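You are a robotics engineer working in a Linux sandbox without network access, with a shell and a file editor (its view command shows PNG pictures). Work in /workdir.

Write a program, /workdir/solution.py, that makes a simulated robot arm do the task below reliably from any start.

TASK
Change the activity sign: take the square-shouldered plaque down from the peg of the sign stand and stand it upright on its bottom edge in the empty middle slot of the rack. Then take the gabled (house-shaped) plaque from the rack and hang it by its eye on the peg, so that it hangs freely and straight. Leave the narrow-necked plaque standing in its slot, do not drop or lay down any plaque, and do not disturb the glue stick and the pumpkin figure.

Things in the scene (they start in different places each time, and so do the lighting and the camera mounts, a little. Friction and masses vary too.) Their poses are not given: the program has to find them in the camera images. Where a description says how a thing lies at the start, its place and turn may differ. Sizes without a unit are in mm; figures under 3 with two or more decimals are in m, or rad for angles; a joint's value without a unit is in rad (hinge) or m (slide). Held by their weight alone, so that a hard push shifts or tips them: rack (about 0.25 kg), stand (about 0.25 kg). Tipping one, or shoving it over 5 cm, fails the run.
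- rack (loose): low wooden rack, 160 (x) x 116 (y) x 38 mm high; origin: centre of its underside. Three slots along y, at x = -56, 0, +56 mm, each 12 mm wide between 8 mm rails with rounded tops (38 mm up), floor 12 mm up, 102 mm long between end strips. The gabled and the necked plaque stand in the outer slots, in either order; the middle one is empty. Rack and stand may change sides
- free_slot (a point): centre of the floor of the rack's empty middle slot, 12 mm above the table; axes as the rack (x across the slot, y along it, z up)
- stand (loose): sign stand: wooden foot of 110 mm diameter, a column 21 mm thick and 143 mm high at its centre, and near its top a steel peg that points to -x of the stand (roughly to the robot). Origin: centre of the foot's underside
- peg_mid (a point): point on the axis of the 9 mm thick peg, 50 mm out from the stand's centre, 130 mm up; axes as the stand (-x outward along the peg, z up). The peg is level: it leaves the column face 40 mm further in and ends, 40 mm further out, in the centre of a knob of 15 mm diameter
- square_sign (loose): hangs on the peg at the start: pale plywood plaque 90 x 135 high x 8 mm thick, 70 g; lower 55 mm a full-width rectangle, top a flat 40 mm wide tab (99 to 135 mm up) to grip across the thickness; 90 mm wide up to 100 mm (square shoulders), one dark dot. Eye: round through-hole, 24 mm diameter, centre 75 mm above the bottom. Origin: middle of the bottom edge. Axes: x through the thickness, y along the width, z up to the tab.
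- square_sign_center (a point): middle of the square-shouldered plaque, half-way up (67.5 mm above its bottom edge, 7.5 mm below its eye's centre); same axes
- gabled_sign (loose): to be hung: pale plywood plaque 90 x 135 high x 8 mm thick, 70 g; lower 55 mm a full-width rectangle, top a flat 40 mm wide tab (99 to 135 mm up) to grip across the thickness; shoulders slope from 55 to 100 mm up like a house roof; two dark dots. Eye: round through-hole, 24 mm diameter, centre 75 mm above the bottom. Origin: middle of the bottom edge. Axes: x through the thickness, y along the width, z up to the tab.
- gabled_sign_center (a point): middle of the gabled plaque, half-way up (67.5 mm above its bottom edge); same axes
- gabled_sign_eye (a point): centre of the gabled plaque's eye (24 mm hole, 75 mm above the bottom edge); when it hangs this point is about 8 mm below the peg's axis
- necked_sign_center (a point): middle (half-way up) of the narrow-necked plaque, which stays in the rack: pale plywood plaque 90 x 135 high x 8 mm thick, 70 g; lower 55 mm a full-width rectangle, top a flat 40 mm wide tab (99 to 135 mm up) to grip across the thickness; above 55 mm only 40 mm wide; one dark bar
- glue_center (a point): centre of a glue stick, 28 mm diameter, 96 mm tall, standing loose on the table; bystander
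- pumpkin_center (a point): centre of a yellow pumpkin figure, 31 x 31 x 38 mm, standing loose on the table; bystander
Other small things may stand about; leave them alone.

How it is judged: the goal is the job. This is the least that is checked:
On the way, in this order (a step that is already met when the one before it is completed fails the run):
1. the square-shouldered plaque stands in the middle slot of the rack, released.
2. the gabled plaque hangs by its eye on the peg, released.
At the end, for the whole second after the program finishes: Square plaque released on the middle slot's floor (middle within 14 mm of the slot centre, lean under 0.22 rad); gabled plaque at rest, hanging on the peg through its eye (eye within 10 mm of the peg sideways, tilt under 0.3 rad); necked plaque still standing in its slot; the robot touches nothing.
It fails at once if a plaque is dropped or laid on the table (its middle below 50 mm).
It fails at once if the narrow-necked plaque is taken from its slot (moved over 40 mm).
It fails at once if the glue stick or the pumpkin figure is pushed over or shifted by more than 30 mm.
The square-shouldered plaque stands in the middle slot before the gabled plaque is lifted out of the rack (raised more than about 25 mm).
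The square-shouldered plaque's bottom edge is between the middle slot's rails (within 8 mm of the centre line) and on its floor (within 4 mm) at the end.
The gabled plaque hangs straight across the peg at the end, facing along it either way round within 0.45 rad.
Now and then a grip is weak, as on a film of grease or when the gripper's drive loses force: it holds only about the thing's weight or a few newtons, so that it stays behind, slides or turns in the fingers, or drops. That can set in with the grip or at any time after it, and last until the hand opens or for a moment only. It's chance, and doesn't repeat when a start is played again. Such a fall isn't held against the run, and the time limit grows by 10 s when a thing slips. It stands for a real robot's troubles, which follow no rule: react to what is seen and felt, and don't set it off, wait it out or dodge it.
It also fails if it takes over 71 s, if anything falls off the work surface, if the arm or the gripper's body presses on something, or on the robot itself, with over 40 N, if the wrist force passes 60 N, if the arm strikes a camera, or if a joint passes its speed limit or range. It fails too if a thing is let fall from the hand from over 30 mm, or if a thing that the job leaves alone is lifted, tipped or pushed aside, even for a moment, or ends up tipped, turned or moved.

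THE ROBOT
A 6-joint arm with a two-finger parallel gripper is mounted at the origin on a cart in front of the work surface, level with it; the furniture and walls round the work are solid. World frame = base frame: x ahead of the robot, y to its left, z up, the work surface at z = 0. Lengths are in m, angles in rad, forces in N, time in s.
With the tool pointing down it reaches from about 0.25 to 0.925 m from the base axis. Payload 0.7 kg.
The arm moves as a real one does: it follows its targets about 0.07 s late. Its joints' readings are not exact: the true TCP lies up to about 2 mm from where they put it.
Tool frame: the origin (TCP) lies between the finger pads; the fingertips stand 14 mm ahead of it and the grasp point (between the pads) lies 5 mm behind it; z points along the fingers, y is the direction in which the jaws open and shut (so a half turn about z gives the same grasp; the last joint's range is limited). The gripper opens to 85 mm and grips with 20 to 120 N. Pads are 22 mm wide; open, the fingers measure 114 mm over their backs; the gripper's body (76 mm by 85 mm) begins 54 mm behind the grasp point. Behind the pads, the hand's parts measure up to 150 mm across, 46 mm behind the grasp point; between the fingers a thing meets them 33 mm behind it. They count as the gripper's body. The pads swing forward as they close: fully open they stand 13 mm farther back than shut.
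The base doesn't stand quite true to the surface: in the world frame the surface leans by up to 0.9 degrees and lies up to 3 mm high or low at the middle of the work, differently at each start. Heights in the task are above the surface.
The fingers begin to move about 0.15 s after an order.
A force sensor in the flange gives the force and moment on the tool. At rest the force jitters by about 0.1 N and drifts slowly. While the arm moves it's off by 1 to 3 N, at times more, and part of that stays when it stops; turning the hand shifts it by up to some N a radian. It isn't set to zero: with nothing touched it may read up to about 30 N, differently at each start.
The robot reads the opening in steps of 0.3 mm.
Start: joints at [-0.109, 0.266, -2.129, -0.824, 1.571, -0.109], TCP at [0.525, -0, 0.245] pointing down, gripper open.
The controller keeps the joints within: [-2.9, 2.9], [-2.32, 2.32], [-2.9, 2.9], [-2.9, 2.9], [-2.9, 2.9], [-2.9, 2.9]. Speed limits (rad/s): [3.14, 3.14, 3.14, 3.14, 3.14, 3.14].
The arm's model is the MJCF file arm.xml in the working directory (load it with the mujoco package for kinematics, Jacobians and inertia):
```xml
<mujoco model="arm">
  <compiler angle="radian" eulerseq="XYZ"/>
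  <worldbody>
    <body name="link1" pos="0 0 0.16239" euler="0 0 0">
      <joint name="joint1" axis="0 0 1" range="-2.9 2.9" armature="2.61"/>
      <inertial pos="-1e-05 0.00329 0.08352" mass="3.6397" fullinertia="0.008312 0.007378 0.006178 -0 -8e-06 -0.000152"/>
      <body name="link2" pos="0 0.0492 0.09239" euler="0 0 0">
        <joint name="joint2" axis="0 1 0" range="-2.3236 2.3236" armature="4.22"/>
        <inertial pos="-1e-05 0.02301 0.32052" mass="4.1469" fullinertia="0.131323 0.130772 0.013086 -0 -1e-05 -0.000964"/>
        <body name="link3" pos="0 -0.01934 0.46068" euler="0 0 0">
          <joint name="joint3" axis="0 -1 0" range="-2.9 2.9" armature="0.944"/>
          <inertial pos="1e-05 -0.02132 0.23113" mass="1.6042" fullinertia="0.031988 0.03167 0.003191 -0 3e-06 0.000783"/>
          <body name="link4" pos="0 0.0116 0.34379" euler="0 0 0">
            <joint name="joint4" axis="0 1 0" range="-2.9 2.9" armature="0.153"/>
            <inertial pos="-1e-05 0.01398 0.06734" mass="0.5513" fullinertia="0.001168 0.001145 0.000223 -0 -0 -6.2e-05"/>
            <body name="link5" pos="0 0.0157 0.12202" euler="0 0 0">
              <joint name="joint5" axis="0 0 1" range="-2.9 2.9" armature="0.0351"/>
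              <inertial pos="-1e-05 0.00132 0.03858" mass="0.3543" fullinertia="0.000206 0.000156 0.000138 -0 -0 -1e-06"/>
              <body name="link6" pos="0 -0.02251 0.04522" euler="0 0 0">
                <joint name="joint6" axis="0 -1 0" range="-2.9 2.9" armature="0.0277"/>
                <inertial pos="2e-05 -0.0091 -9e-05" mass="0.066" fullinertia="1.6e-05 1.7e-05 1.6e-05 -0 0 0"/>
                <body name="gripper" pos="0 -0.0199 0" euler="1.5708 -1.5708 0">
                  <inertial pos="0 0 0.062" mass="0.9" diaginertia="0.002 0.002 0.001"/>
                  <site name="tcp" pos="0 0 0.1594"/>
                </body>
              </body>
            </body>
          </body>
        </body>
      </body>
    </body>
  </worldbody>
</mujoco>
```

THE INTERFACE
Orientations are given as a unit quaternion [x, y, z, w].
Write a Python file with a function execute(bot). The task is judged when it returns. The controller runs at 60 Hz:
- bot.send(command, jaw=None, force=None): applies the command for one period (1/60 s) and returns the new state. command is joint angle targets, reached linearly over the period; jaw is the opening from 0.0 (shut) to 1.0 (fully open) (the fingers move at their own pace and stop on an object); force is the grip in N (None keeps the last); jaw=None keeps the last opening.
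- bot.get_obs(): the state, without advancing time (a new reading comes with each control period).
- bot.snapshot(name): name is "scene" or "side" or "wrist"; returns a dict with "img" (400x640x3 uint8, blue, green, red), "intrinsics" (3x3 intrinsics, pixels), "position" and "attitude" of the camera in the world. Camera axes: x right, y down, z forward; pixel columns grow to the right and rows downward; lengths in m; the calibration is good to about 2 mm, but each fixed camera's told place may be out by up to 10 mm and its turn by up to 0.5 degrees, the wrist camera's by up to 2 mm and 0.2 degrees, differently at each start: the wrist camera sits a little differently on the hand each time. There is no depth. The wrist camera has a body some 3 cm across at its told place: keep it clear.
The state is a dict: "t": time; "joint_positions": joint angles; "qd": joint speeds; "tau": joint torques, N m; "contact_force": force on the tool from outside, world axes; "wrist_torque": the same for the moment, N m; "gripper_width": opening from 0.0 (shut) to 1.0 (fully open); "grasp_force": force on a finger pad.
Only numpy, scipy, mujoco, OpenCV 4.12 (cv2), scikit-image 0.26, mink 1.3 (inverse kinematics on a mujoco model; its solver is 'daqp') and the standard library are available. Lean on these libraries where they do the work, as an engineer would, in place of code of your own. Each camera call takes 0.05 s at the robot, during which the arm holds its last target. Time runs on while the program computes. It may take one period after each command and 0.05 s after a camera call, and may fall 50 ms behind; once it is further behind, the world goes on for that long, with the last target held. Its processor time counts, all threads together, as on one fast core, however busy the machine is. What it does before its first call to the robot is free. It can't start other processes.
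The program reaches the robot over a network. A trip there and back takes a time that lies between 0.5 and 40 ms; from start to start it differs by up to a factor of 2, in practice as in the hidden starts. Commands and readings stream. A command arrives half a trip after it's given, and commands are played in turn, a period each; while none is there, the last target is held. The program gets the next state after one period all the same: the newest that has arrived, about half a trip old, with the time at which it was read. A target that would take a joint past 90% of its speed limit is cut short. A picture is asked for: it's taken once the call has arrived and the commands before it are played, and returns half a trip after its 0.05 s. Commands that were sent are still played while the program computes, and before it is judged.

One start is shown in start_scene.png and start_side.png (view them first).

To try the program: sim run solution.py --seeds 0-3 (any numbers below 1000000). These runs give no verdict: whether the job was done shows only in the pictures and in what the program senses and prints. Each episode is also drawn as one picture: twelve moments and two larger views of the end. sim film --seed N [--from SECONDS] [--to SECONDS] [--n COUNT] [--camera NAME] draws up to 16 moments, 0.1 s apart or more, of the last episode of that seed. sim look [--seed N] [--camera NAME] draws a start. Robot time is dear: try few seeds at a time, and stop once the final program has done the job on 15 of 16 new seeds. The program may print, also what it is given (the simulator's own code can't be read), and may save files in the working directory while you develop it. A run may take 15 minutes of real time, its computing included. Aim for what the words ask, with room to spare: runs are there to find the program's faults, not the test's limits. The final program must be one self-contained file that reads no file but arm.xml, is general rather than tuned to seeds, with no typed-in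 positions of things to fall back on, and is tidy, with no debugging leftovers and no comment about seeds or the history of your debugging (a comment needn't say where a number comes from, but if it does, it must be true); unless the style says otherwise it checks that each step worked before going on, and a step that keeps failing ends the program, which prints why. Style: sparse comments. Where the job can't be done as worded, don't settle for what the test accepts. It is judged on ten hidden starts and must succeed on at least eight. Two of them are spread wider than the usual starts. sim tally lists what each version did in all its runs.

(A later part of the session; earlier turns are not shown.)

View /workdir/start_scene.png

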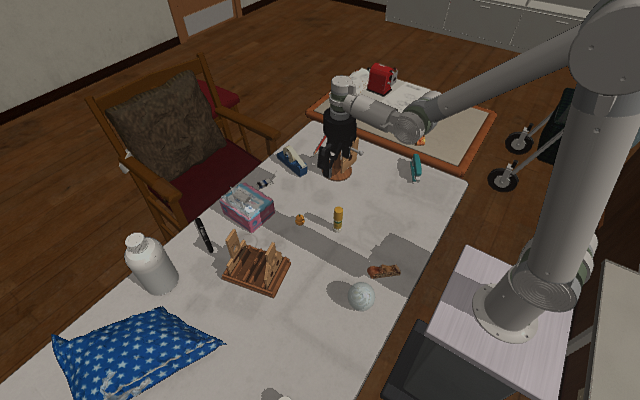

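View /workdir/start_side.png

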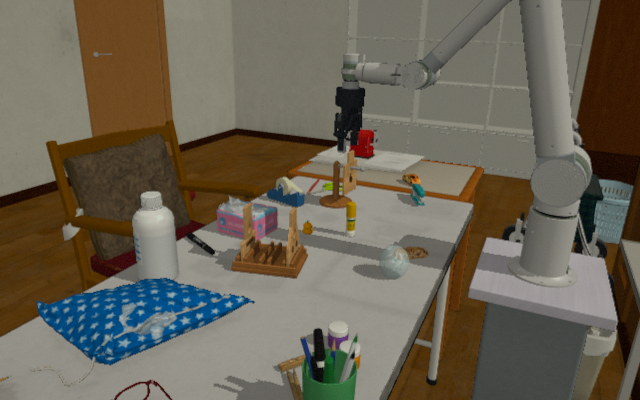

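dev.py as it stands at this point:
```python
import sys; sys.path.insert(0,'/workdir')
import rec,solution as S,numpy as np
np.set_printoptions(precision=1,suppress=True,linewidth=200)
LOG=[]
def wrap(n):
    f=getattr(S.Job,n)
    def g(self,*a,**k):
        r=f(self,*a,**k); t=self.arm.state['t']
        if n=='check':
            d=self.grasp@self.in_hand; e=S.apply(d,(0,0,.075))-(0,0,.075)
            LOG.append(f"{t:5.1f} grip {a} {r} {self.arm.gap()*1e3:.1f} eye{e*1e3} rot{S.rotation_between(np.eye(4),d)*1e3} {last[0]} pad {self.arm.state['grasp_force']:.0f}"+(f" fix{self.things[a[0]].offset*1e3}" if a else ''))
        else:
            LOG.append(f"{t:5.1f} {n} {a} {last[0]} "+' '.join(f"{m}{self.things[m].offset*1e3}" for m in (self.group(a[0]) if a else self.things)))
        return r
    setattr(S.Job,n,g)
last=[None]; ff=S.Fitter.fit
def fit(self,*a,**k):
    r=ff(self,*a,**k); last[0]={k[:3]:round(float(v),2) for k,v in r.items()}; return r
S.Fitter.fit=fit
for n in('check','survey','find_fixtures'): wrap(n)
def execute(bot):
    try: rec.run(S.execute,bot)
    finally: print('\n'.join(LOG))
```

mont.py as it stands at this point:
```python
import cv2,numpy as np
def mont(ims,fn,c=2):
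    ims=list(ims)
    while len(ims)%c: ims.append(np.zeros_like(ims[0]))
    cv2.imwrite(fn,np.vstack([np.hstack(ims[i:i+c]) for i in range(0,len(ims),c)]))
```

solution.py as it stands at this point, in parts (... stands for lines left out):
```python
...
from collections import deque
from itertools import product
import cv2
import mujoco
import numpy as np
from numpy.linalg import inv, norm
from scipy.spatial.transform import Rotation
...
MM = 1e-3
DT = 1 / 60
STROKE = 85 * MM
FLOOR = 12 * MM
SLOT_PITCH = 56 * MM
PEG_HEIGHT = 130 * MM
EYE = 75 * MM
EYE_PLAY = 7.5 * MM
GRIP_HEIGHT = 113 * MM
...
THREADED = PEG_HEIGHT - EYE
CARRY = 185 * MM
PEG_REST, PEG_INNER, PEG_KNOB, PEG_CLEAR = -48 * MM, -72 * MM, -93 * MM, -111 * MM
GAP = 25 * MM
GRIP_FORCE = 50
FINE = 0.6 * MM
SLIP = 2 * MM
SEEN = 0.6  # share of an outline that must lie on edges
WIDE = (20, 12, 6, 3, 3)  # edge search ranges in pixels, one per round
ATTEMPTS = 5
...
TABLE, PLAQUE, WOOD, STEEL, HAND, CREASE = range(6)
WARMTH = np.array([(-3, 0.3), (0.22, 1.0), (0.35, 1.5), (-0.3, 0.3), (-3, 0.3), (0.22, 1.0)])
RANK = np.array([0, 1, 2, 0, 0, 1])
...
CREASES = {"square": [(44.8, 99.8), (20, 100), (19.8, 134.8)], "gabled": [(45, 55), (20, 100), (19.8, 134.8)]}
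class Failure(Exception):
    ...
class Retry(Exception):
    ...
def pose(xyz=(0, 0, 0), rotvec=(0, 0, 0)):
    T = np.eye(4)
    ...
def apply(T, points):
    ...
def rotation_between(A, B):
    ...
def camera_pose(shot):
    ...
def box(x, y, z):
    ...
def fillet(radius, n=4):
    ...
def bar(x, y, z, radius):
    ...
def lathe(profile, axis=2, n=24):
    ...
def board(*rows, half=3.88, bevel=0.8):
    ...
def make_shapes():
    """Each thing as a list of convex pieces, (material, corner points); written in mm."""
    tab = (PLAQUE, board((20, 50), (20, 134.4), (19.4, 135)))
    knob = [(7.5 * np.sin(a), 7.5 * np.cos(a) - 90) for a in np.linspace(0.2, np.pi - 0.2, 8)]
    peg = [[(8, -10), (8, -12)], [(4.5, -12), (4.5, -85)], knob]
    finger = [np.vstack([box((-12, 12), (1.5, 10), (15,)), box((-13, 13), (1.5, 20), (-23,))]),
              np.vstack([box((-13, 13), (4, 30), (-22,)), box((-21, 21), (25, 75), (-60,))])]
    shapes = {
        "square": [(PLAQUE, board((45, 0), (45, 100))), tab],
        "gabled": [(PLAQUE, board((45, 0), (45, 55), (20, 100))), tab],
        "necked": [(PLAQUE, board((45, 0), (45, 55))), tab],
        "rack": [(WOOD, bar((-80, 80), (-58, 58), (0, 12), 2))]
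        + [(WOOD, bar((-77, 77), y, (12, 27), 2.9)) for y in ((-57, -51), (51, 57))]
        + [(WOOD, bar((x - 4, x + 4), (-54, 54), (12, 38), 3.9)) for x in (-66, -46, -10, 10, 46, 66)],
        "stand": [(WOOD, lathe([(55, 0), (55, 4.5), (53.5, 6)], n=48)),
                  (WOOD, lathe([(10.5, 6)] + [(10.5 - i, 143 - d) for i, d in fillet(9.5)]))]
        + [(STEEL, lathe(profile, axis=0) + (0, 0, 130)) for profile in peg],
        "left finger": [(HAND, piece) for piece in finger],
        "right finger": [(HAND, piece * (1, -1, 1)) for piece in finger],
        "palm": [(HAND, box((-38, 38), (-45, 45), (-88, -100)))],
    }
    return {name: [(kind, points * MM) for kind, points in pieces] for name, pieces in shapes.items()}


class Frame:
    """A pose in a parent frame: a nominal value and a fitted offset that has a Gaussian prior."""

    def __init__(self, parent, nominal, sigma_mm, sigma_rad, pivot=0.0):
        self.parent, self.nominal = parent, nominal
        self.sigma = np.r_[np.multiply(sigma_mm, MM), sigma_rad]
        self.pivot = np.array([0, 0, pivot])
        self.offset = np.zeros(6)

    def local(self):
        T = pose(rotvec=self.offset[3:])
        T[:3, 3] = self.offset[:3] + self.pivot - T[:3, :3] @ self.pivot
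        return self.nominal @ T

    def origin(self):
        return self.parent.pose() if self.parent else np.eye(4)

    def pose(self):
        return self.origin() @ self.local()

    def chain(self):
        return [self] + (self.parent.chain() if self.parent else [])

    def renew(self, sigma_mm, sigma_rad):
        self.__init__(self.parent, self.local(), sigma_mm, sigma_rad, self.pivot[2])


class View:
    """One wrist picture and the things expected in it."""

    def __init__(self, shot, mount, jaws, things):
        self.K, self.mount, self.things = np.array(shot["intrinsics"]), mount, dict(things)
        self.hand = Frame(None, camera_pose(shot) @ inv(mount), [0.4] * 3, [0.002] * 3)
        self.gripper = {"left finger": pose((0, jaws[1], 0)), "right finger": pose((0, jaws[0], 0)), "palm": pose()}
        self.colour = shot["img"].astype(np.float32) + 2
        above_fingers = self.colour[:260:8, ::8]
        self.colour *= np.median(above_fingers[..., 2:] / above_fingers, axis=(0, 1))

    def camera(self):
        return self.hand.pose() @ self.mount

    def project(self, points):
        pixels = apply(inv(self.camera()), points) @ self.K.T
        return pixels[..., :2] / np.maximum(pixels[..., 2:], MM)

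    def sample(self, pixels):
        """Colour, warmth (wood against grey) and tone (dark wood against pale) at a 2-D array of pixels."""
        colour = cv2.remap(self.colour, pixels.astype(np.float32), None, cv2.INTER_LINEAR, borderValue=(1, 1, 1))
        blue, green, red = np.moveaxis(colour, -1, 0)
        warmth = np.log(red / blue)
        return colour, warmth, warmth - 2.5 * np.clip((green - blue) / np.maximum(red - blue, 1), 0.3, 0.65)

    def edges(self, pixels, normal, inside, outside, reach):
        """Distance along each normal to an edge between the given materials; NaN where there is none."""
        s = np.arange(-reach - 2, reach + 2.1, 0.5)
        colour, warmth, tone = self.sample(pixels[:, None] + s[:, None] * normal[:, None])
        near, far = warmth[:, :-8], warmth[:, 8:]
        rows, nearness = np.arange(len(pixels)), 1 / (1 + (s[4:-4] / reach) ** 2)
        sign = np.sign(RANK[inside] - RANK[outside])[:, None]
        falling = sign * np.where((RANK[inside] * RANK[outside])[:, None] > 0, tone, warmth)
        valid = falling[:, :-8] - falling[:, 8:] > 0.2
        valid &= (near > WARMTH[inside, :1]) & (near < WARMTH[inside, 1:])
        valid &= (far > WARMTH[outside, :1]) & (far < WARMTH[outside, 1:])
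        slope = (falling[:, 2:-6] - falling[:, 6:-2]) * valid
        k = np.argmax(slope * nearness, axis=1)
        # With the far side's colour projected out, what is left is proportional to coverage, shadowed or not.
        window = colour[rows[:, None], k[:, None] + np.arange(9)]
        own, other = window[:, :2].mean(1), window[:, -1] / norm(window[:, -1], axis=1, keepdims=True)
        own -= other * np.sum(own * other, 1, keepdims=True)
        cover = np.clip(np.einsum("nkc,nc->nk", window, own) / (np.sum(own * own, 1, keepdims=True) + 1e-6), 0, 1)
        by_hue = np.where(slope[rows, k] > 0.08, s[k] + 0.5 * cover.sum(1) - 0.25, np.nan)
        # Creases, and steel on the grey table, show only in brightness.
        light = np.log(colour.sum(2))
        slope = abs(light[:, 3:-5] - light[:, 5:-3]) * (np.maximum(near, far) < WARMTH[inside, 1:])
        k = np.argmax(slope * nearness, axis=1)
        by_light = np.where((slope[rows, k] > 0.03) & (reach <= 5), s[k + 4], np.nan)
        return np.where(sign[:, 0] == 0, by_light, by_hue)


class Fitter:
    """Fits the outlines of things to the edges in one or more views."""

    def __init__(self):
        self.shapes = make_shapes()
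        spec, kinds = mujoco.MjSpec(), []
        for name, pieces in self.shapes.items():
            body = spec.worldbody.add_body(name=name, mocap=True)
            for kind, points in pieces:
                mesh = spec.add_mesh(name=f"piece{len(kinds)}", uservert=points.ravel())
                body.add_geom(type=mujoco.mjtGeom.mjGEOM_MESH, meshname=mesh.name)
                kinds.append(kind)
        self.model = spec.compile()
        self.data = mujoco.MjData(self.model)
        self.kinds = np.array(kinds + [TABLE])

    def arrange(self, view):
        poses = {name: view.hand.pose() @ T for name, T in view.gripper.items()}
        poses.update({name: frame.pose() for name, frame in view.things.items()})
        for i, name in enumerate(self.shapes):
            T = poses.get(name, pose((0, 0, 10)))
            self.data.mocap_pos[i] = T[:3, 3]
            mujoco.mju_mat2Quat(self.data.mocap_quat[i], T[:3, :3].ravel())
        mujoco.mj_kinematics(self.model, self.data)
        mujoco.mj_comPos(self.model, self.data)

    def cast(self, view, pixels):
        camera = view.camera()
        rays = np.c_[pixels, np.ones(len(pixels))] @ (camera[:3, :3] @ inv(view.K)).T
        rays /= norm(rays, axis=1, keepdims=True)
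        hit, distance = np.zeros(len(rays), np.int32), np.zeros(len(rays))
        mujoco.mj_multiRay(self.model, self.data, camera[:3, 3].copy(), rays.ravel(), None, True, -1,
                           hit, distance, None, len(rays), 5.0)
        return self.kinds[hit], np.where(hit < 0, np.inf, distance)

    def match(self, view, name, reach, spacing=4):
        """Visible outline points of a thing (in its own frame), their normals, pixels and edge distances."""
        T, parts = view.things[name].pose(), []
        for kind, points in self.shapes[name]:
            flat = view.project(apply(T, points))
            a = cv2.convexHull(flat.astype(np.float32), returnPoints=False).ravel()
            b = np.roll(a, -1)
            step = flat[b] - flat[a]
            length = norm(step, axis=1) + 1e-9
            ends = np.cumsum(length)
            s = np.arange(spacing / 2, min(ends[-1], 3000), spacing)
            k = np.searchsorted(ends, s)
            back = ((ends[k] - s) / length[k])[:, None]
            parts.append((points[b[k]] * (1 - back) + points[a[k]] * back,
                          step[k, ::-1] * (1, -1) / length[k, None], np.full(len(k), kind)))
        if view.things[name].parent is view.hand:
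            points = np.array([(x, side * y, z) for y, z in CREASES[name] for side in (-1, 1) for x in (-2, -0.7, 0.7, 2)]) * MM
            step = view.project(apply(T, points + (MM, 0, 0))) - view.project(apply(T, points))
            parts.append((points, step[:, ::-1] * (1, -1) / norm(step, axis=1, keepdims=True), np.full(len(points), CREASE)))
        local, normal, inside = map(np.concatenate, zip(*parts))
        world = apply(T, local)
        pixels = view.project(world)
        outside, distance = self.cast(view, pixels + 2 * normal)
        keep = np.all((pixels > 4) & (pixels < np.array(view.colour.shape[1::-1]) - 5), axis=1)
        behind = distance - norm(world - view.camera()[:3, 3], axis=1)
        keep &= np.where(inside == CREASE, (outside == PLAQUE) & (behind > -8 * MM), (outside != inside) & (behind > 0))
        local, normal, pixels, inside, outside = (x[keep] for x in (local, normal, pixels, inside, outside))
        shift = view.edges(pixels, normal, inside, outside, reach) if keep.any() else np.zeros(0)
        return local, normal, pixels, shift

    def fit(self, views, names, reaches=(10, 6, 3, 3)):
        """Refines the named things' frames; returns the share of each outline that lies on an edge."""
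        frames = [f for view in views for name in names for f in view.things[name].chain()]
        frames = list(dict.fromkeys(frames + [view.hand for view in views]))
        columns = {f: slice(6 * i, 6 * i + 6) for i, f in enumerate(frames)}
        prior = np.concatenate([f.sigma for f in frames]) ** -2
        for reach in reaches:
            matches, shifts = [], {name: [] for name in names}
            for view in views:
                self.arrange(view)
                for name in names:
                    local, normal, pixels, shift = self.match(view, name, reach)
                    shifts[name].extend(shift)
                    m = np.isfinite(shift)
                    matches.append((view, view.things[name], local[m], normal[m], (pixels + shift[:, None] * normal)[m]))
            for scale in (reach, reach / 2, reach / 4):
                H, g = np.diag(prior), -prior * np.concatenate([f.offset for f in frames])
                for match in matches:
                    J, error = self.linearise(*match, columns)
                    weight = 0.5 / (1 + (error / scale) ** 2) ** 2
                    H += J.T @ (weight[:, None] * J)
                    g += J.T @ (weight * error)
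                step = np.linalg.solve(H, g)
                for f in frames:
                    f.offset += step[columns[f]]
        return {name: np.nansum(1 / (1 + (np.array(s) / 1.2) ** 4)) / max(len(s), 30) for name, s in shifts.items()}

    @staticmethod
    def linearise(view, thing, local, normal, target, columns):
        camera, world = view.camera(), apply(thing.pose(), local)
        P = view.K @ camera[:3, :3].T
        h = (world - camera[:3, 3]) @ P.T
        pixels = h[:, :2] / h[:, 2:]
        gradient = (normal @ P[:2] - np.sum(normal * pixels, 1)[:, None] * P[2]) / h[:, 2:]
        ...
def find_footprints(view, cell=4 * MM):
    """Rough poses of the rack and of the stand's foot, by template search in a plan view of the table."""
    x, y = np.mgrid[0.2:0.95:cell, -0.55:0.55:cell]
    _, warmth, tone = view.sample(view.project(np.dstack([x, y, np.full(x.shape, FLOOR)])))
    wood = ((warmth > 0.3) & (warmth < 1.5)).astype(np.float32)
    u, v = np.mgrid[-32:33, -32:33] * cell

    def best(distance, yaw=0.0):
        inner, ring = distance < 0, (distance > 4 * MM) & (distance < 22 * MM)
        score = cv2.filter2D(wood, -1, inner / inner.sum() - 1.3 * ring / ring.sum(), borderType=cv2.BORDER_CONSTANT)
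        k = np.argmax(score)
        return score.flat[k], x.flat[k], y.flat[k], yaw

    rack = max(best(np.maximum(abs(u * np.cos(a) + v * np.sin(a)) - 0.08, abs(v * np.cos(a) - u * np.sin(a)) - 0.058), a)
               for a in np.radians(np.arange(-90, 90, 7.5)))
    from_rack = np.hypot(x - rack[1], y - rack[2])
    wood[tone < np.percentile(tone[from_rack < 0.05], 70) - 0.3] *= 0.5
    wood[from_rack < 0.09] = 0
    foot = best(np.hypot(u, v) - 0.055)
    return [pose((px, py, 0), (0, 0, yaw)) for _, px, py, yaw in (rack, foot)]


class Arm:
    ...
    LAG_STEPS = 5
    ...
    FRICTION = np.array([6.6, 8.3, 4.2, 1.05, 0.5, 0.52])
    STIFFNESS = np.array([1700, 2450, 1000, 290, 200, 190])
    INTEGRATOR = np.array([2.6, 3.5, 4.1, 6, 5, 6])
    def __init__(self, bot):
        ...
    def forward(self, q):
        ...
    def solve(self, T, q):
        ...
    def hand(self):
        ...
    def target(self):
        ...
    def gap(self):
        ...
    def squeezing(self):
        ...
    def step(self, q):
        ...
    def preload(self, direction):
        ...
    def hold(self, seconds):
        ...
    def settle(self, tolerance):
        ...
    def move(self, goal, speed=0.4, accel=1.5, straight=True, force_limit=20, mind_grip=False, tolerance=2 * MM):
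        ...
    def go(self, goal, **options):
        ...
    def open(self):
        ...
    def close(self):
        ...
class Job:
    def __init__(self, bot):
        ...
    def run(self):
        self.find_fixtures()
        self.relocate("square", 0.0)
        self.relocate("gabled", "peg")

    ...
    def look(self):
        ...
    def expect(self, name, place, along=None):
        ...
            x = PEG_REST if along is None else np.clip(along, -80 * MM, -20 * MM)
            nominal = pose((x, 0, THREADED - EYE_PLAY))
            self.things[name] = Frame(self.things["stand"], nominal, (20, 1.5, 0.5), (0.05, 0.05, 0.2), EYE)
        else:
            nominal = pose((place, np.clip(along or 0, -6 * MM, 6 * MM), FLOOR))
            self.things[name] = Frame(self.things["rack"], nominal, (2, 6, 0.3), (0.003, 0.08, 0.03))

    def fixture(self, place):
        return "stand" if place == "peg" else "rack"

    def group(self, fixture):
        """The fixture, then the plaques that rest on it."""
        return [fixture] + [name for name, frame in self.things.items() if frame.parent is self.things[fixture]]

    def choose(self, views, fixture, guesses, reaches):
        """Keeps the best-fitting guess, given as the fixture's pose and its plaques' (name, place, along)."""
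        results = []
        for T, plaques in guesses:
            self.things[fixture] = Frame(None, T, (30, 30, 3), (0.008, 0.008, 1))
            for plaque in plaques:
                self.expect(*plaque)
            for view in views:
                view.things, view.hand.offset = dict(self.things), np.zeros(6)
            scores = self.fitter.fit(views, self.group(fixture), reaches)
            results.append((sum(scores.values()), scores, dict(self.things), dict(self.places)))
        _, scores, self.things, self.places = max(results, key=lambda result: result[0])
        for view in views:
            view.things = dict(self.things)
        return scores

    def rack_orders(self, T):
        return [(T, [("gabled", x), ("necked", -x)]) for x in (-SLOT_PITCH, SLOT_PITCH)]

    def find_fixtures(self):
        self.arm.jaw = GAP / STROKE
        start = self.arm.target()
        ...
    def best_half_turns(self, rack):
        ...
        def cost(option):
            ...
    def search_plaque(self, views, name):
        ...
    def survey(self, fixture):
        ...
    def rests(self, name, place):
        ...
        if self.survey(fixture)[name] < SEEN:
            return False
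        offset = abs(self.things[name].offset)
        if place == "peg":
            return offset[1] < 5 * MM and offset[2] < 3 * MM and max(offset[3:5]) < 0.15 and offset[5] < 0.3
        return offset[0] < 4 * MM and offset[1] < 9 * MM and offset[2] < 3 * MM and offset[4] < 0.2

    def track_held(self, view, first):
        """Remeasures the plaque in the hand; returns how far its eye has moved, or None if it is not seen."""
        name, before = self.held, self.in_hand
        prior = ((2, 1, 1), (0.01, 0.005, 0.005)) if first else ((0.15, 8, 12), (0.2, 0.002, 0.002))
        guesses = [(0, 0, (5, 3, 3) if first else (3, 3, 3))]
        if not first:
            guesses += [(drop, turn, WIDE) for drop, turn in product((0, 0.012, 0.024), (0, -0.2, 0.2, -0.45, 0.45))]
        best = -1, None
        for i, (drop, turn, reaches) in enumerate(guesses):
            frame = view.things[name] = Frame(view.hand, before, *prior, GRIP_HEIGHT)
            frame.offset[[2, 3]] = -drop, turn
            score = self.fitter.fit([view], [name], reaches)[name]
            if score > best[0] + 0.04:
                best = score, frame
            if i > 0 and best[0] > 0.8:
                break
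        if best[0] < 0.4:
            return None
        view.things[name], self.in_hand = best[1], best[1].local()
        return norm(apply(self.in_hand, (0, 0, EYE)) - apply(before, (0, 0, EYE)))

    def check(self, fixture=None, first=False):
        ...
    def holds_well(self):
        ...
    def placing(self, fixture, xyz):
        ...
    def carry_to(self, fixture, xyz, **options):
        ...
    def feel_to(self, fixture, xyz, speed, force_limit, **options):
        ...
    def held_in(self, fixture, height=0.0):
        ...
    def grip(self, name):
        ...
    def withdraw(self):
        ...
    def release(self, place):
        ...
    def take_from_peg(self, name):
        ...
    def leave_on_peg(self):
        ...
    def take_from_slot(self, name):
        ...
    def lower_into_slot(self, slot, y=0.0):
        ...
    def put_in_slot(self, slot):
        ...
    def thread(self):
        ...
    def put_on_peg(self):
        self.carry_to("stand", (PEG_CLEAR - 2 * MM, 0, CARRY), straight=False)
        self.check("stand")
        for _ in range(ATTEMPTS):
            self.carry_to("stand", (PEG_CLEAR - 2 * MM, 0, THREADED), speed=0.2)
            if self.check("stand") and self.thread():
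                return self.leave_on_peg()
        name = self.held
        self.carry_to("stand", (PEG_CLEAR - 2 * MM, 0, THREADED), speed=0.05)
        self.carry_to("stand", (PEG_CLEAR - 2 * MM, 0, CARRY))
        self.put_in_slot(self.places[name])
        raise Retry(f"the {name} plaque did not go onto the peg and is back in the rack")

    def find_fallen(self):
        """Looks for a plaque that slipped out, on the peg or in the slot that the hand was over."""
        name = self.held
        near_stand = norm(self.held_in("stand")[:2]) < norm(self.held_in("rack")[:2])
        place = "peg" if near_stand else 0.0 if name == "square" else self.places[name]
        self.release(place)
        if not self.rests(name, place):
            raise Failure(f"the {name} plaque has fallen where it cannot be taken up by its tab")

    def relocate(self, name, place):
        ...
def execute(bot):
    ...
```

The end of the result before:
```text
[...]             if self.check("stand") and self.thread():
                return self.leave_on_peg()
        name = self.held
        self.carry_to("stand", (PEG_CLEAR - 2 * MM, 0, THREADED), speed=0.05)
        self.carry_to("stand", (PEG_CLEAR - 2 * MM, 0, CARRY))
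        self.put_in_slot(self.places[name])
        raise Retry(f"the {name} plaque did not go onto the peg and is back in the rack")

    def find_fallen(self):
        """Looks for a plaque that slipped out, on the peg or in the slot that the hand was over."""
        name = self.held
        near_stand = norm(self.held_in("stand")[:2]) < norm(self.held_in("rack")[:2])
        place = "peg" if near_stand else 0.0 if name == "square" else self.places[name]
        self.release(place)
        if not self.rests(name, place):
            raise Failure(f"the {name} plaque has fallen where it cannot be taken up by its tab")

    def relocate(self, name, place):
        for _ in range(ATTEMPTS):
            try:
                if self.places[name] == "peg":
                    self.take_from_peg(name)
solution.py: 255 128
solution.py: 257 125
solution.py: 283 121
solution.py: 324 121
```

```bash
cd /workdir; python - <<'E'
s=open('solution.py').read()
def rep(a,b):
    global s
    assert s.count(a)==1,(s.count(a),a)
    s=s.replace(a,b)
rep('''        self.relocate("square", 0.0)
        self.relocate("gabled", "peg")
''','''        self.relocate("square", self.slot_for("square"))
        self.relocate("gabled", "peg")
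        self.wait_until_still("gabled")
''')
rep('''    def fixture(self, place):
''','''    def slot_for(self, name):
        return 0.0 if name == "square" else -self.places["necked"]

    @staticmethod
    def fixture(place):
''')
rep("    def rack_orders(self, T):","    @staticmethod\n    def rack_orders(T):")
rep("self.put_in_slot(self.places[name])","self.put_in_slot(self.slot_for(name))")
rep('''0.0 if name == "square" else self.places[name]''','''self.slot_for(name)''')
rep("as the fixture's pose and its plaques' (name, place, along).","as the fixture's pose and its plaques' (name, place).")
rep('''    def track_held(''','''    def wait_until_still(self, name):
        corners = box((0,), (-45, 45), (0, 135)) * MM
        for _ in range(15):
            seen = []
            for _ in range(4):
                view = self.look()
                self.fitter.fit([view], [name], (5, 3))
                seen.append(view.project(apply(self.things[name].pose(), corners)))
                self.arm.hold(0.05)
            if np.ptp(seen, axis=0).max() < 1:
                return
        raise Failure(f"the {name} plaque keeps swinging")

    def track_held(''')
rep('''            points = np.array([(x, side * y, z) for y, z in CREASES[name] for side in (-1, 1) for x in (-2, -0.7, 0.7, 2)]) * MM
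''','''            points = np.vstack([box((-2, -0.7, 0.7, 2), (-y, y), (z,)) for y, z in CREASES[name]]) * MM
''')
rep('''            parts.append((points, step[:, ::-1] * (1, -1) / norm(step, axis=1, keepdims=True), np.full(len(points), CREASE)))
''','''            step /= norm(step, axis=1, keepdims=True)
            parts.append((points, step[:, ::-1] * (1, -1), np.full(len(points), CREASE)))
''')
rep('''                    m = np.isfinite(shift)
                    matches.append((view, view.things[name], local[m], normal[m], (pixels + shift[:, None] * normal)[m]))
''','''                    found, target = np.isfinite(shift), pixels + shift[:, None] * normal
                    matches.append((view, view.things[name], local[found], normal[found], target[found]))
''')
i=s.index("    rack = max(best("); j=s.index("    from_rack =")
s=s[:i]+'''    def rectangle(yaw):
        c, s = np.cos(yaw), np.sin(yaw)
        return np.maximum(abs(u * c + v * s) - 0.08, abs(v * c - u * s) - 0.058)

    rack = max(best(rectangle(yaw), yaw) for yaw in np.radians(np.arange(-90, 90, 7.5)))
'''+s[j:]
open('solution.py','w').write(s)
E
cat > dev_c.py <<'E'
import sys; sys.path.insert(0,'/workdir')
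import dev,solution as S,numpy as np
p=np.ptp
def ptp(a,axis=None): r=p(a,axis=axis); print('swing px',r.max().round(2)); return r
S.np.ptp=ptp
def leave(self):
    self.feel_to("stand",(S.PEG_REST,.002,S.THREADED),.05,4); self.release("peg")
S.Job.leave_on_peg=leave
execute=dev.execute
E
sim run dev_c.py --seeds 42 | grep -vE "grip \(|rack" | cut -c1-160; awk 'length>120{print FNR}' solution.py
```

```text
seed 42: ran (29.59 s, 0.39 s of it while the program computed)
  peaks (forces smoothed over 0.04 s; joint_speed as a share of its limit): {'wrist_N': 5.96, 'joint_speed': 0.7}
  printed:
    data/r_1799219203982.pkl
    swing px 0.09
    done
      3.1 survey ('stand',) {'sta': 0.94, 'squ': 0.98} stand[ 1.2  3.7  0.7  4.4 -1.6  6.7] square[-0.7 -0.  -0.2  0.3  5.3 -1.2]
     27.8 survey ('stand',) {'sta': 0.96, 'gab': 0.94} stand[-1.1 -0.9  0.3 -1.6  0.4  1.9] gabled[  0.6   0.4  -0.2 -18.5   5.4   9. ]
     27.8 survey ('stand',) {'sta': 0.96, 'gab': 0.94} stand[-1.1 -0.9  0.3 -1.6  0.4  1.9] gabled[  0.6   0.4  -0.2 -18.5   5.4   9. ]
seed 42 drawn, picture: /workdir/pics/film_34_42.png
1 run
```

```bash
cd /workdir; sim run solution.py --seeds 100-107 > fin1.txt; grep -vE "printed|drawn" fin1.txt | cut -c1-170
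```

```text
seed 100: ran (31.13 s, 0.42 s of it while the program computed)
  peaks (forces smoothed over 0.04 s; joint_speed as a share of its limit): {'wrist_N': 6.63, 'joint_speed': 0.68}
    done
seed 101: ran (30.36 s, 0.39 s of it while the program computed)
  peaks (forces smoothed over 0.04 s; joint_speed as a share of its limit): {'wrist_N': 6.15, 'joint_speed': 0.69}
    done
seed 102: ran (30.71 s, 0.42 s of it while the program computed)
  peaks (forces smoothed over 0.04 s; joint_speed as a share of its limit): {'wrist_N': 5.4, 'joint_speed': 0.7}
    done
seed 103: ran (30.11 s, 0.39 s of it while the program computed)
  peaks (forces smoothed over 0.04 s; joint_speed as a share of its limit): {'wrist_N': 5.93, 'joint_speed': 0.7}
    done
seed 104: ran (30.81 s, 0.39 s of it while the program computed)
  peaks (forces smoothed over 0.04 s; joint_speed as a share of its limit): {'wrist_N': 5.34, 'joint_speed': 0.7}
    done
seed 105: ran (30.97 s, 0.39 s of it while the program computed)
  peaks (forces smoothed over 0.04 s; joint_speed as a share of its limit): {'wrist_N': 3.99, 'joint_speed': 0.7}
    done
seed 106: ran (43.64 s, 1.93 s of it while the program computed)
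  peaks (forces smoothed over 0.04 s; joint_speed as a share of its limit): {'wrist_N': 4.77, 'joint_speed': 0.7}
    the square plaque did not follow the hand along the peg
    the gabled plaque did not follow the hand out of its slot
    done
seed 107: ran (30.61 s, 0.39 s of it while the program computed)
  peaks (forces smoothed over 0.04 s; joint_speed as a share of its limit): {'wrist_N': 5.89, 'joint_speed': 0.59}
    done
8 run
```

```bash
cd /workdir; sim run solution.py --seeds 108-115 > fin2.txt; grep -vE "printed|drawn" fin2.txt | cut -c1-170; sim tally | tail -3; python - <<'E'
import re,cv2
from mont import mont
fs=re.findall(r'picture: (\S+)',open('fin1.txt').read()+open('fin2.txt').read())
for k in (0,1):
    ims=[]
    for f in fs[8*k:8*k+8]:
        im=cv2.imread(f)[675:].copy(); im=cv2.hconcat([im[20:330,130:600],cv2.resize(im[170:377,730:1043],(470,310),interpolation=cv2.INTER_CUBIC)]); cv2.putText(im,f[-7:-4],(5,25),0,.8,(0,0,255),2); ims.append(im)
    mont(ims,f'e{k}.png',2)
E
```

View /workdir/e0.png

View /workdir/e1.png

```text
seed 108: ran (30.16 s, 0.44 s of it while the program computed)
  peaks (forces smoothed over 0.04 s; joint_speed as a share of its limit): {'wrist_N': 6.09, 'joint_speed': 0.68}
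    done
seed 109: ran (30.67 s, 0.41 s of it while the program computed)
  peaks (forces smoothed over 0.04 s; joint_speed as a share of its limit): {'wrist_N': 5.45, 'joint_speed': 0.7}
    done
seed 110: ran (30.46 s, 0.42 s of it while the program computed)
  peaks (forces smoothed over 0.04 s; joint_speed as a share of its limit): {'wrist_N': 5.87, 'joint_speed': 0.69}
    done
seed 111: ran (30.22 s, 0.46 s of it while the program computed)
  peaks (forces smoothed over 0.04 s; joint_speed as a share of its limit): {'wrist_N': 6.17, 'joint_speed': 0.7}
    done
seed 112: ran (30.74 s, 0.36 s of it while the program computed)
  peaks (forces smoothed over 0.04 s; joint_speed as a share of its limit): {'wrist_N': 5.33, 'joint_speed': 0.7}
    done
seed 113: ran (36.11 s, 0.41 s of it while the program computed)
  peaks (forces smoothed over 0.04 s; joint_speed as a share of its limit): {'wrist_N': 5.47, 'joint_speed': 0.7}
    the square plaque did not follow the hand along the peg
    done
seed 114: ran (30.87 s, 0.44 s of it while the program computed)
  peaks (forces smoothed over 0.04 s; joint_speed as a share of its limit): {'wrist_N': 4.81, 'joint_speed': 0.7}
    done
seed 115: ran (30.78 s, 0.46 s of it while the program computed)
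  peaks (forces smoothed over 0.04 s; joint_speed as a share of its limit): {'wrist_N': 5.65, 'joint_speed': 0.7}
    done
8 run
version 7, dev_b.py: 2 runs, on seeds 41; peak wrist force 5 N, highest fall 55 mm, largest shift of a thing to be left alone 0 mm
version 8, dev_c.py: 1 runs, on seeds 42; peak wrist force 6 N, highest fall 3 mm, largest shift of a thing to be left alone 0 mm
version 9, solution.py as it stands: 16 runs, on seeds 100-115; peak wrist force 7 N, highest fall 4 mm, largest shift of a thing to be left alone 0 mm
```

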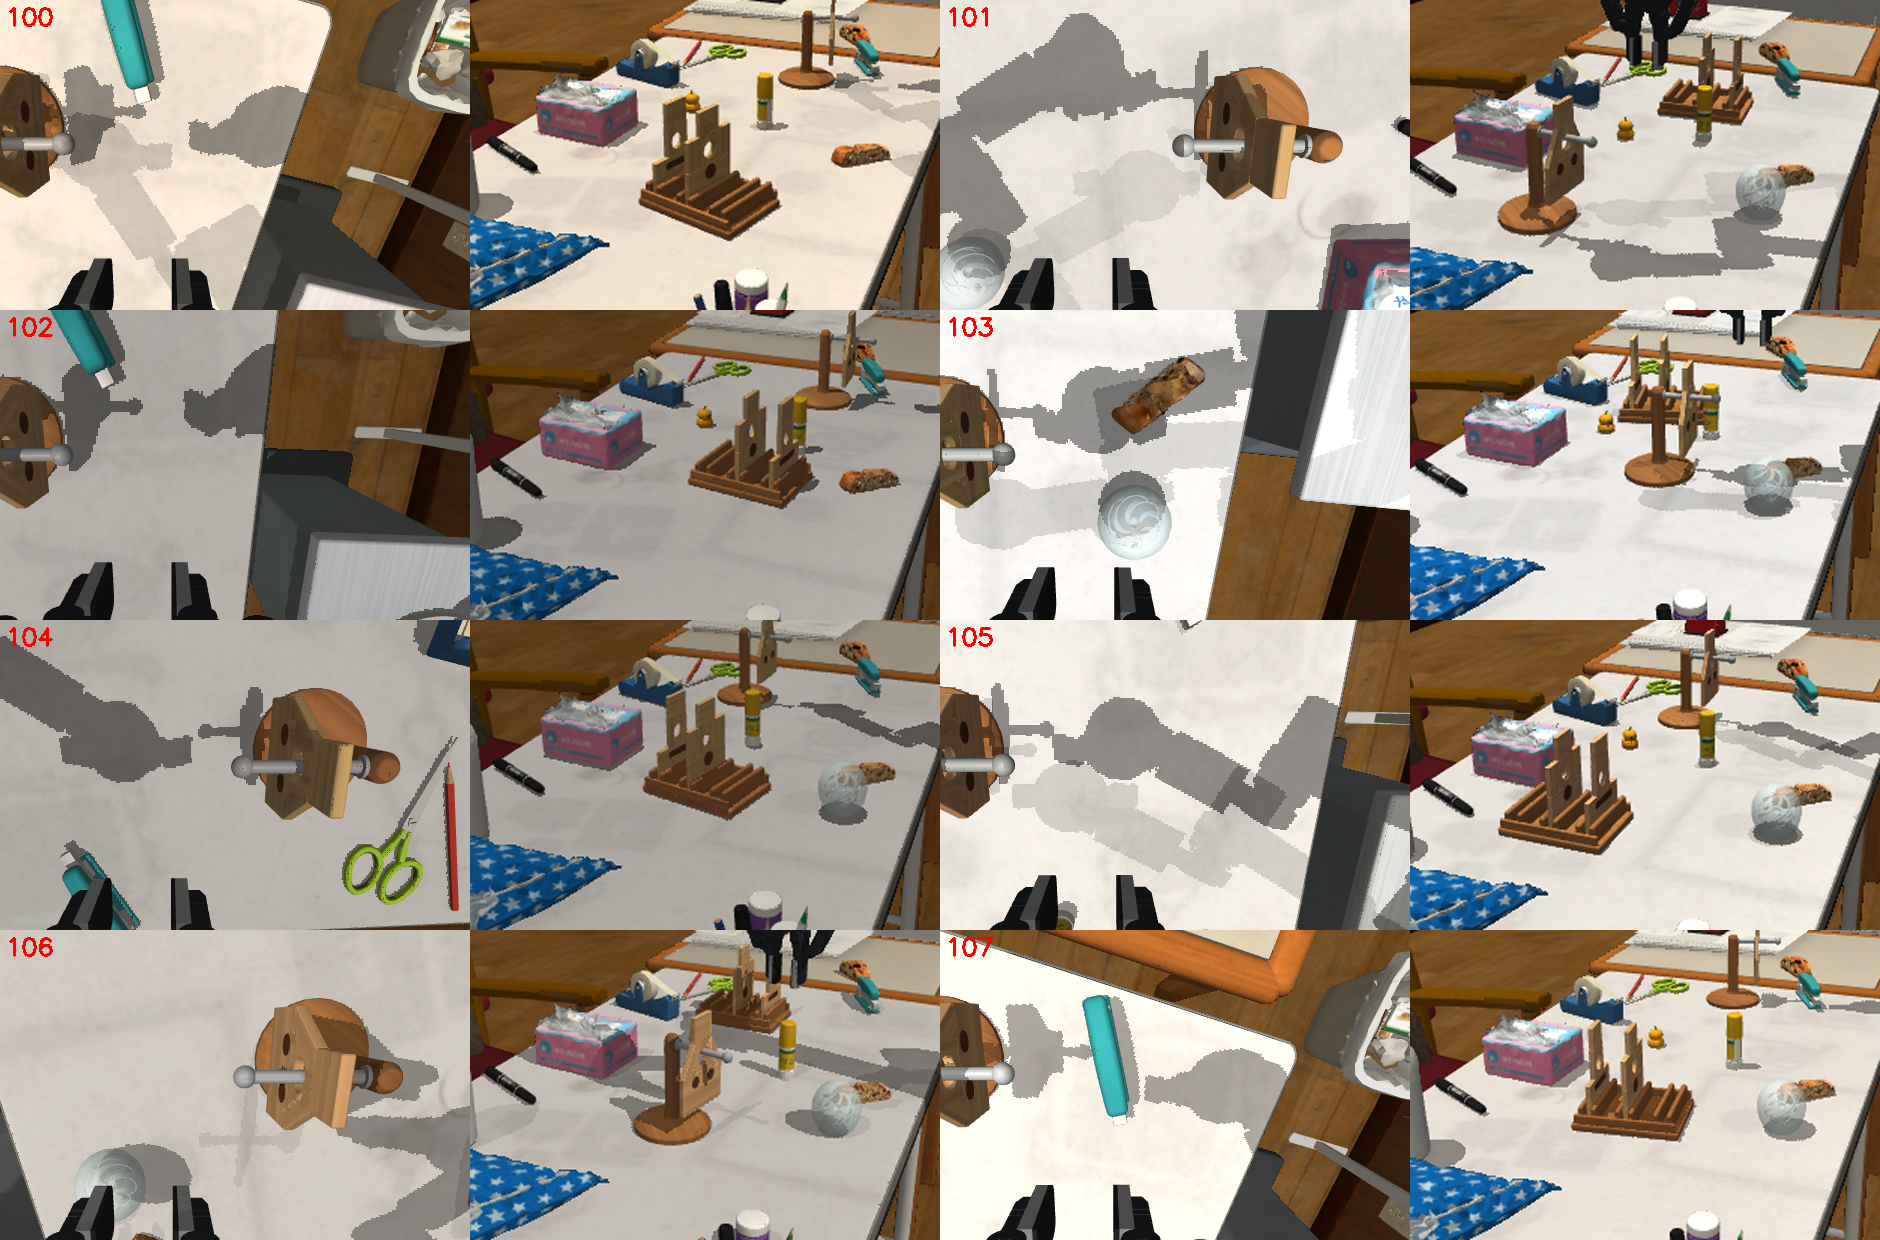

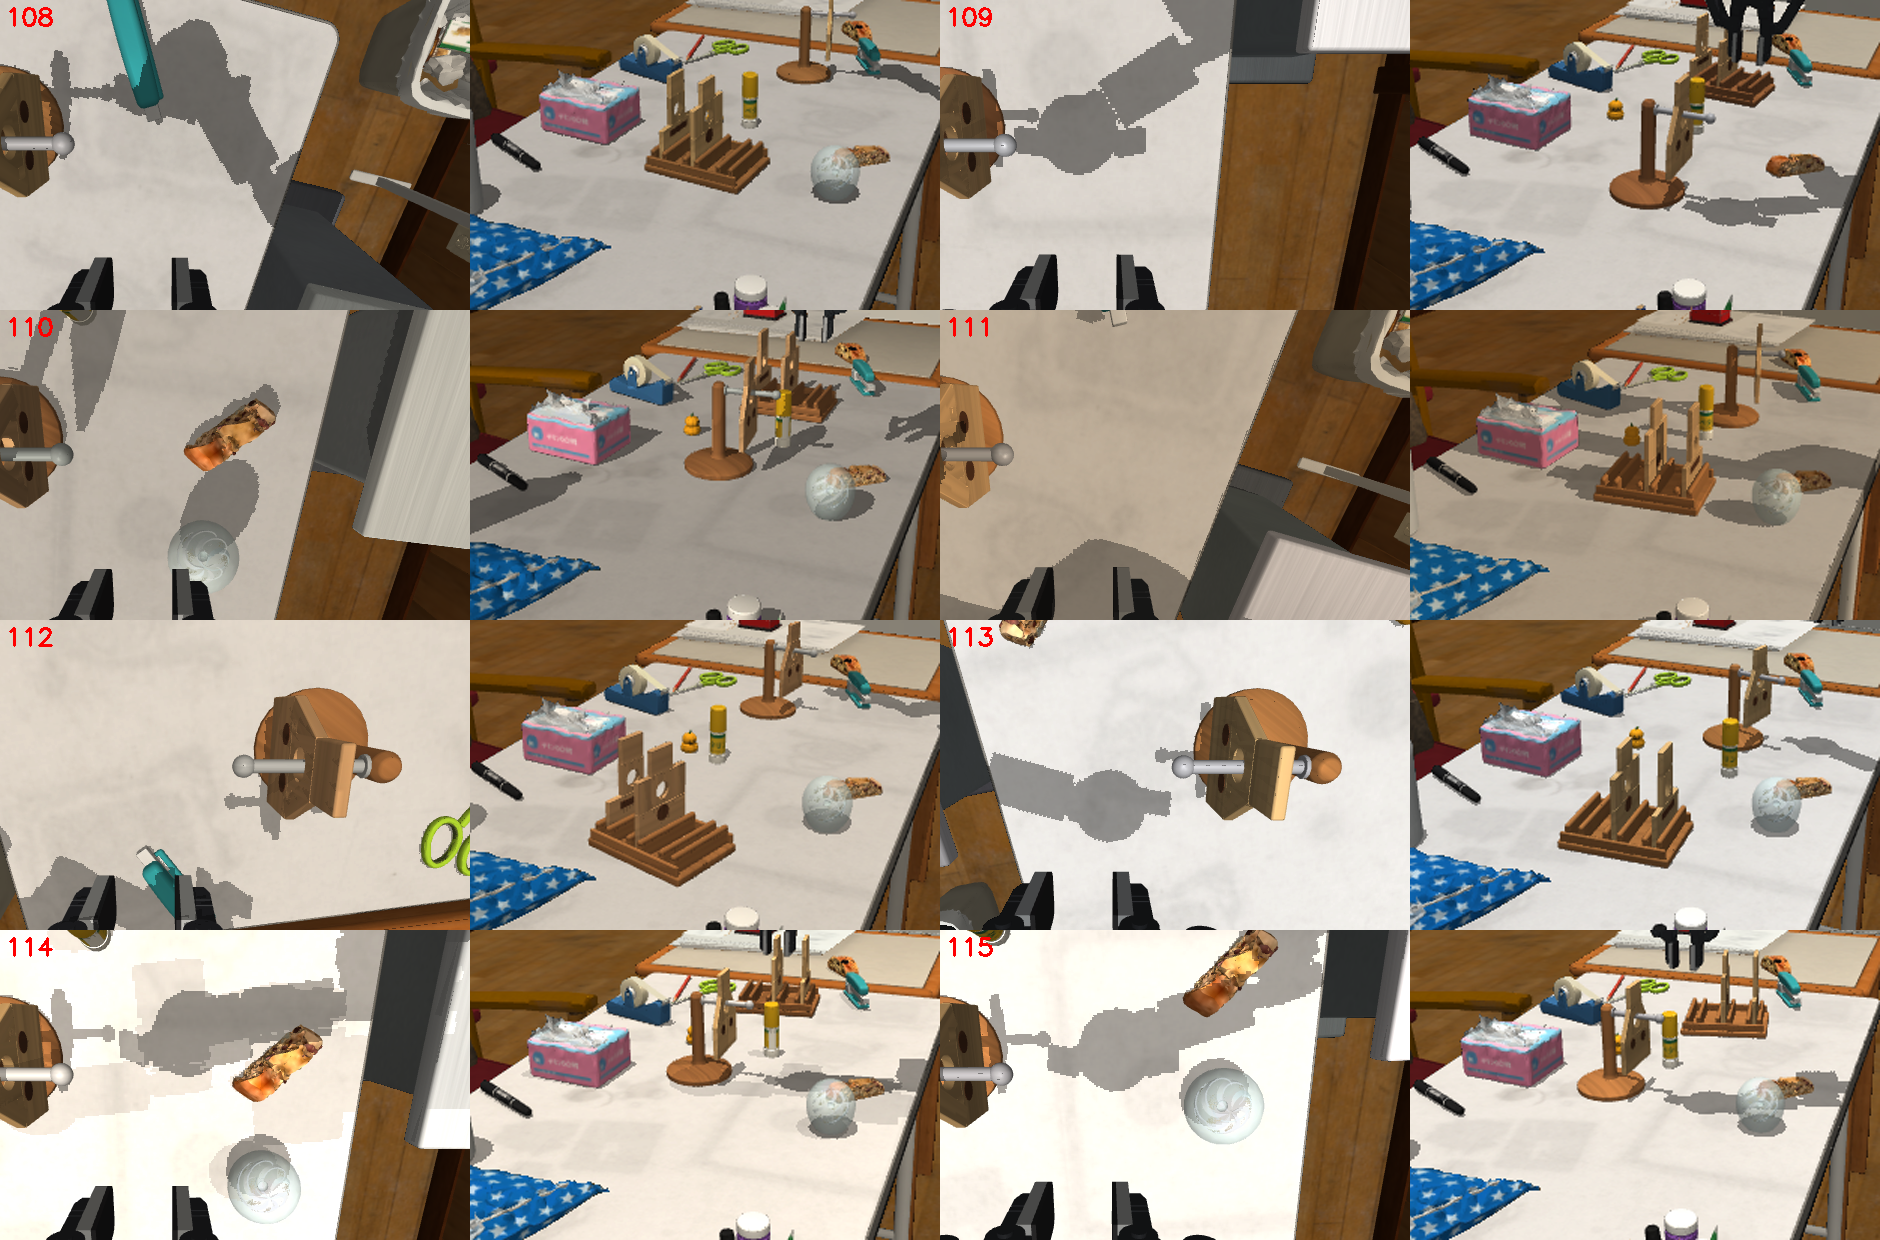

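```bash
cd /workdir; sim run dev.py --seeds 106 | awk '!s[$0]++' | cut -c1-190
```

```text
seed 106: ran (50.16 s, 2.98 s of it while the program computed)
  peaks (forces smoothed over 0.04 s; joint_speed as a share of its limit): {'wrist_N': 5.46, 'joint_speed': 0.7}
  printed:
    data/r_1799219700599.pkl
    the gabled plaque slipped by 7 mm
    the gabled plaque did not follow the hand out of its slot
    done
      1.0 find_fixtures () {'rac': 0.95, 'gab': 0.78, 'nec': 0.95} stand[-3.8  2.3 -1.2  6.7 -1.5 72.5] square[-10.8  -0.4  -0.    0.8  -7.3 -16.2] rack[  3.   -1.   -3.9   2.4   1.3 -32.3] 
      2.9 survey ('stand',) {'sta': 0.98, 'squ': 0.89} stand[  0.7  -1.1   1.9  -0.9  -9.5 -12.8] square[-10.6   0.1  -0.2   0.3   2.4  -3.5]
      5.0 grip () True 7.5 eye[ 0.7 -0.1  0.1] rot[-2.   3.3  0.8] {'squ': 0.93} pad 51
      5.6 grip () True 7.5 eye[ 0.2 -0.2  0.1] rot[-1.3  3.7  1. ] {'squ': 0.93} pad 50
      6.5 grip () True 7.5 eye[ 0.2 -0.1  0.3] rot[-2.4  3.9  0.9] {'squ': 0.96} pad 50
      7.4 grip ('stand',) True 7.5 eye[ 0.2 -0.2  0.1] rot[-1.2  3.9  1. ] {'sta': 0.97} pad 50 fix[ 0.6 -0.3  0.4 -0.1 -1.5 -3.3]
      9.8 grip ('rack',) True 7.5 eye[ 0.3 -0.1  0.2] rot[0.2 3.8 0.9] {'rac': 0.92, 'gab': 0.9, 'nec': 0.82} pad 50 fix[ 1.1  2.4 -0.1 -0.   0.   2.1]
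      9.8 grip () True 7.5 eye[ 0.3 -0.1  0.2] rot[-1.2  3.6  0.8] {'squ': 0.86} pad 50
     10.7 grip ('rack',) True 7.5 eye[ 0.3 -0.1  0.3] rot[-1.6  3.5  1.1] {'rac': 0.96, 'gab': 0.9, 'nec': 0.85} pad 50 fix[ 0.1  0.3  0.3  0.1 -0.4  1.5]
     12.6 grip () True 7.5 eye[ 0.3 -0.1  0.2] rot[-1.4  3.6  1.2] {'squ': 0.89} pad 50
     15.9 survey ('rack',) {'rac': 0.91, 'gab': 0.76, 'nec': 0.88, 'squ': 0.68} rack[-0.1 -0.2  0.4  2.5 -3.7  1. ] gabled[ 0.1  1.6  0.2  0.7 -1.7  3.5] necked[ 0.2 -1.8  0.1  0.  -6.5 -1.1
     18.1 survey ('rack',) {'rac': 0.91, 'gab': 0.8, 'nec': 0.87, 'squ': 0.65} rack[ 0.1  0.1  0.   1.1 -0.8  0.7] gabled[-0.   1.5  0.2  0.3 -0.4  2.4] necked[ 0.1 -1.7  0.1  0.1 -5.6 -3. ]
     20.6 grip () True 7.5 eye[0.2 0.  0.3] rot[-0.3  2.2  1.4] {'gab': 0.95} pad 50
     21.5 grip () True 7.5 eye[0.2 0.1 0.5] rot[-2.9  1.9  1.5] {'gab': 0.9} pad 50
     22.3 grip () True 7.8 eye[ 0.2 -0.   0.5] rot[-7.4  1.9  1.5] {'gab': 0.78} pad 6
     23.2 grip ('rack',) False 7.2 eye[ 0.2  0.2 -6.5] rot[-4.2  1.9  1.8] {'rac': 0.96, 'nec': 0.91, 'squ': 0.6} pad 54 fix[ 0.1  0.2  0.2  0.2  0.2 -1. ]
     23.2 grip () True 7.2 eye[ 0.3  0.3 -6.1] rot[-6.1  1.8  1.9] {'gab': 0.86} pad 54
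     23.7 grip ('rack',) True 7.2 eye[ 0.3  0.3 -6.1] rot[-6.2  2.2  2.2] {'rac': 0.94, 'nec': 0.94, 'squ': 0.73} pad 54 fix[-0.1 -0.  -0.1  0.1  0.  -0.2]
     25.6 grip () True 7.2 eye[ 0.3  0.3 -6.1] rot[-4.9  2.4  2.4] {'gab': 0.87} pad 54
     28.8 survey ('rack',) {'rac': 0.92, 'nec': 0.85, 'squ': 0.63, 'gab': 0.87} rack[ 0.3 -0.7 -0.  -0.9 -0.6  1.6] necked[-0.  -1.7  0.1  0.2 -4.6 -3.6] square[-0.   0.1  0.  -0.1 -0.4 -0.3
     31.6 grip () True 7.5 eye[0.1 0.1 0.2] rot[-0.2  3.1  0.9] {'gab': 0.94} pad 50
     31.9 grip () True 8.0 eye[0.2 0.1 0.7] rot[-5.7  2.8  1. ] {'gab': 0.95} pad 4
     35.1 survey ('rack',) {'rac': 0.92, 'nec': 0.86, 'squ': 0.63, 'gab': 0.81} rack[ 0.2 -0.5  0.1  0.1 -0.   0.1] necked[ 0.1 -1.7  0.1  0.3 -4.7 -4.6] square[ 0.   0.1  0.  -0.2  0.  -1.5
     38.3 grip () True 7.5 eye[0.3 0.2 0.2] rot[-0.8  1.9  1.6] {'gab': 0.87} pad 50
     39.2 grip () True 7.5 eye[0.2 0.3 0.4] rot[-3.1  2.   1.7] {'gab': 0.84} pad 50
     41.8 grip ('stand',) True 7.5 eye[0.2 0.3 0.5] rot[-4.   2.1  1.7] {'sta': 0.98} pad 50 fix[ 0.2 -0.2 -0.2 -0.  -0.2  3.3]
     42.7 grip ('stand',) True 7.5 eye[0.2 0.3 0.5] rot[-4.   2.2  1.7] {'sta': 0.98} pad 50 fix[-0.2  0.2  0.3 -0.1 -0.8 -3.2]
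     44.2 grip ('stand',) True 7.5 eye[0.2 0.4 0.7] rot[-4.6  2.   1.8] {'sta': 0.95} pad 50 fix[-0.2  0.2  0.1 -0.7  0.2  2.2]
     45.2 grip () True 7.5 eye[0.2 0.3 0.6] rot[-4.   1.7  2. ] {'gab': 0.94} pad 50
     48.4 survey ('stand',) {'sta': 0.96, 'gab': 0.94} stand[ 0.1  0.3 -0.5  1.3  0.9  1.9] gabled[ 0.5  0.  -0.2  8.4  4.6 -3.4]
seed 106 drawn, picture: /workdir/pics/film_51_106.png
1 run
```

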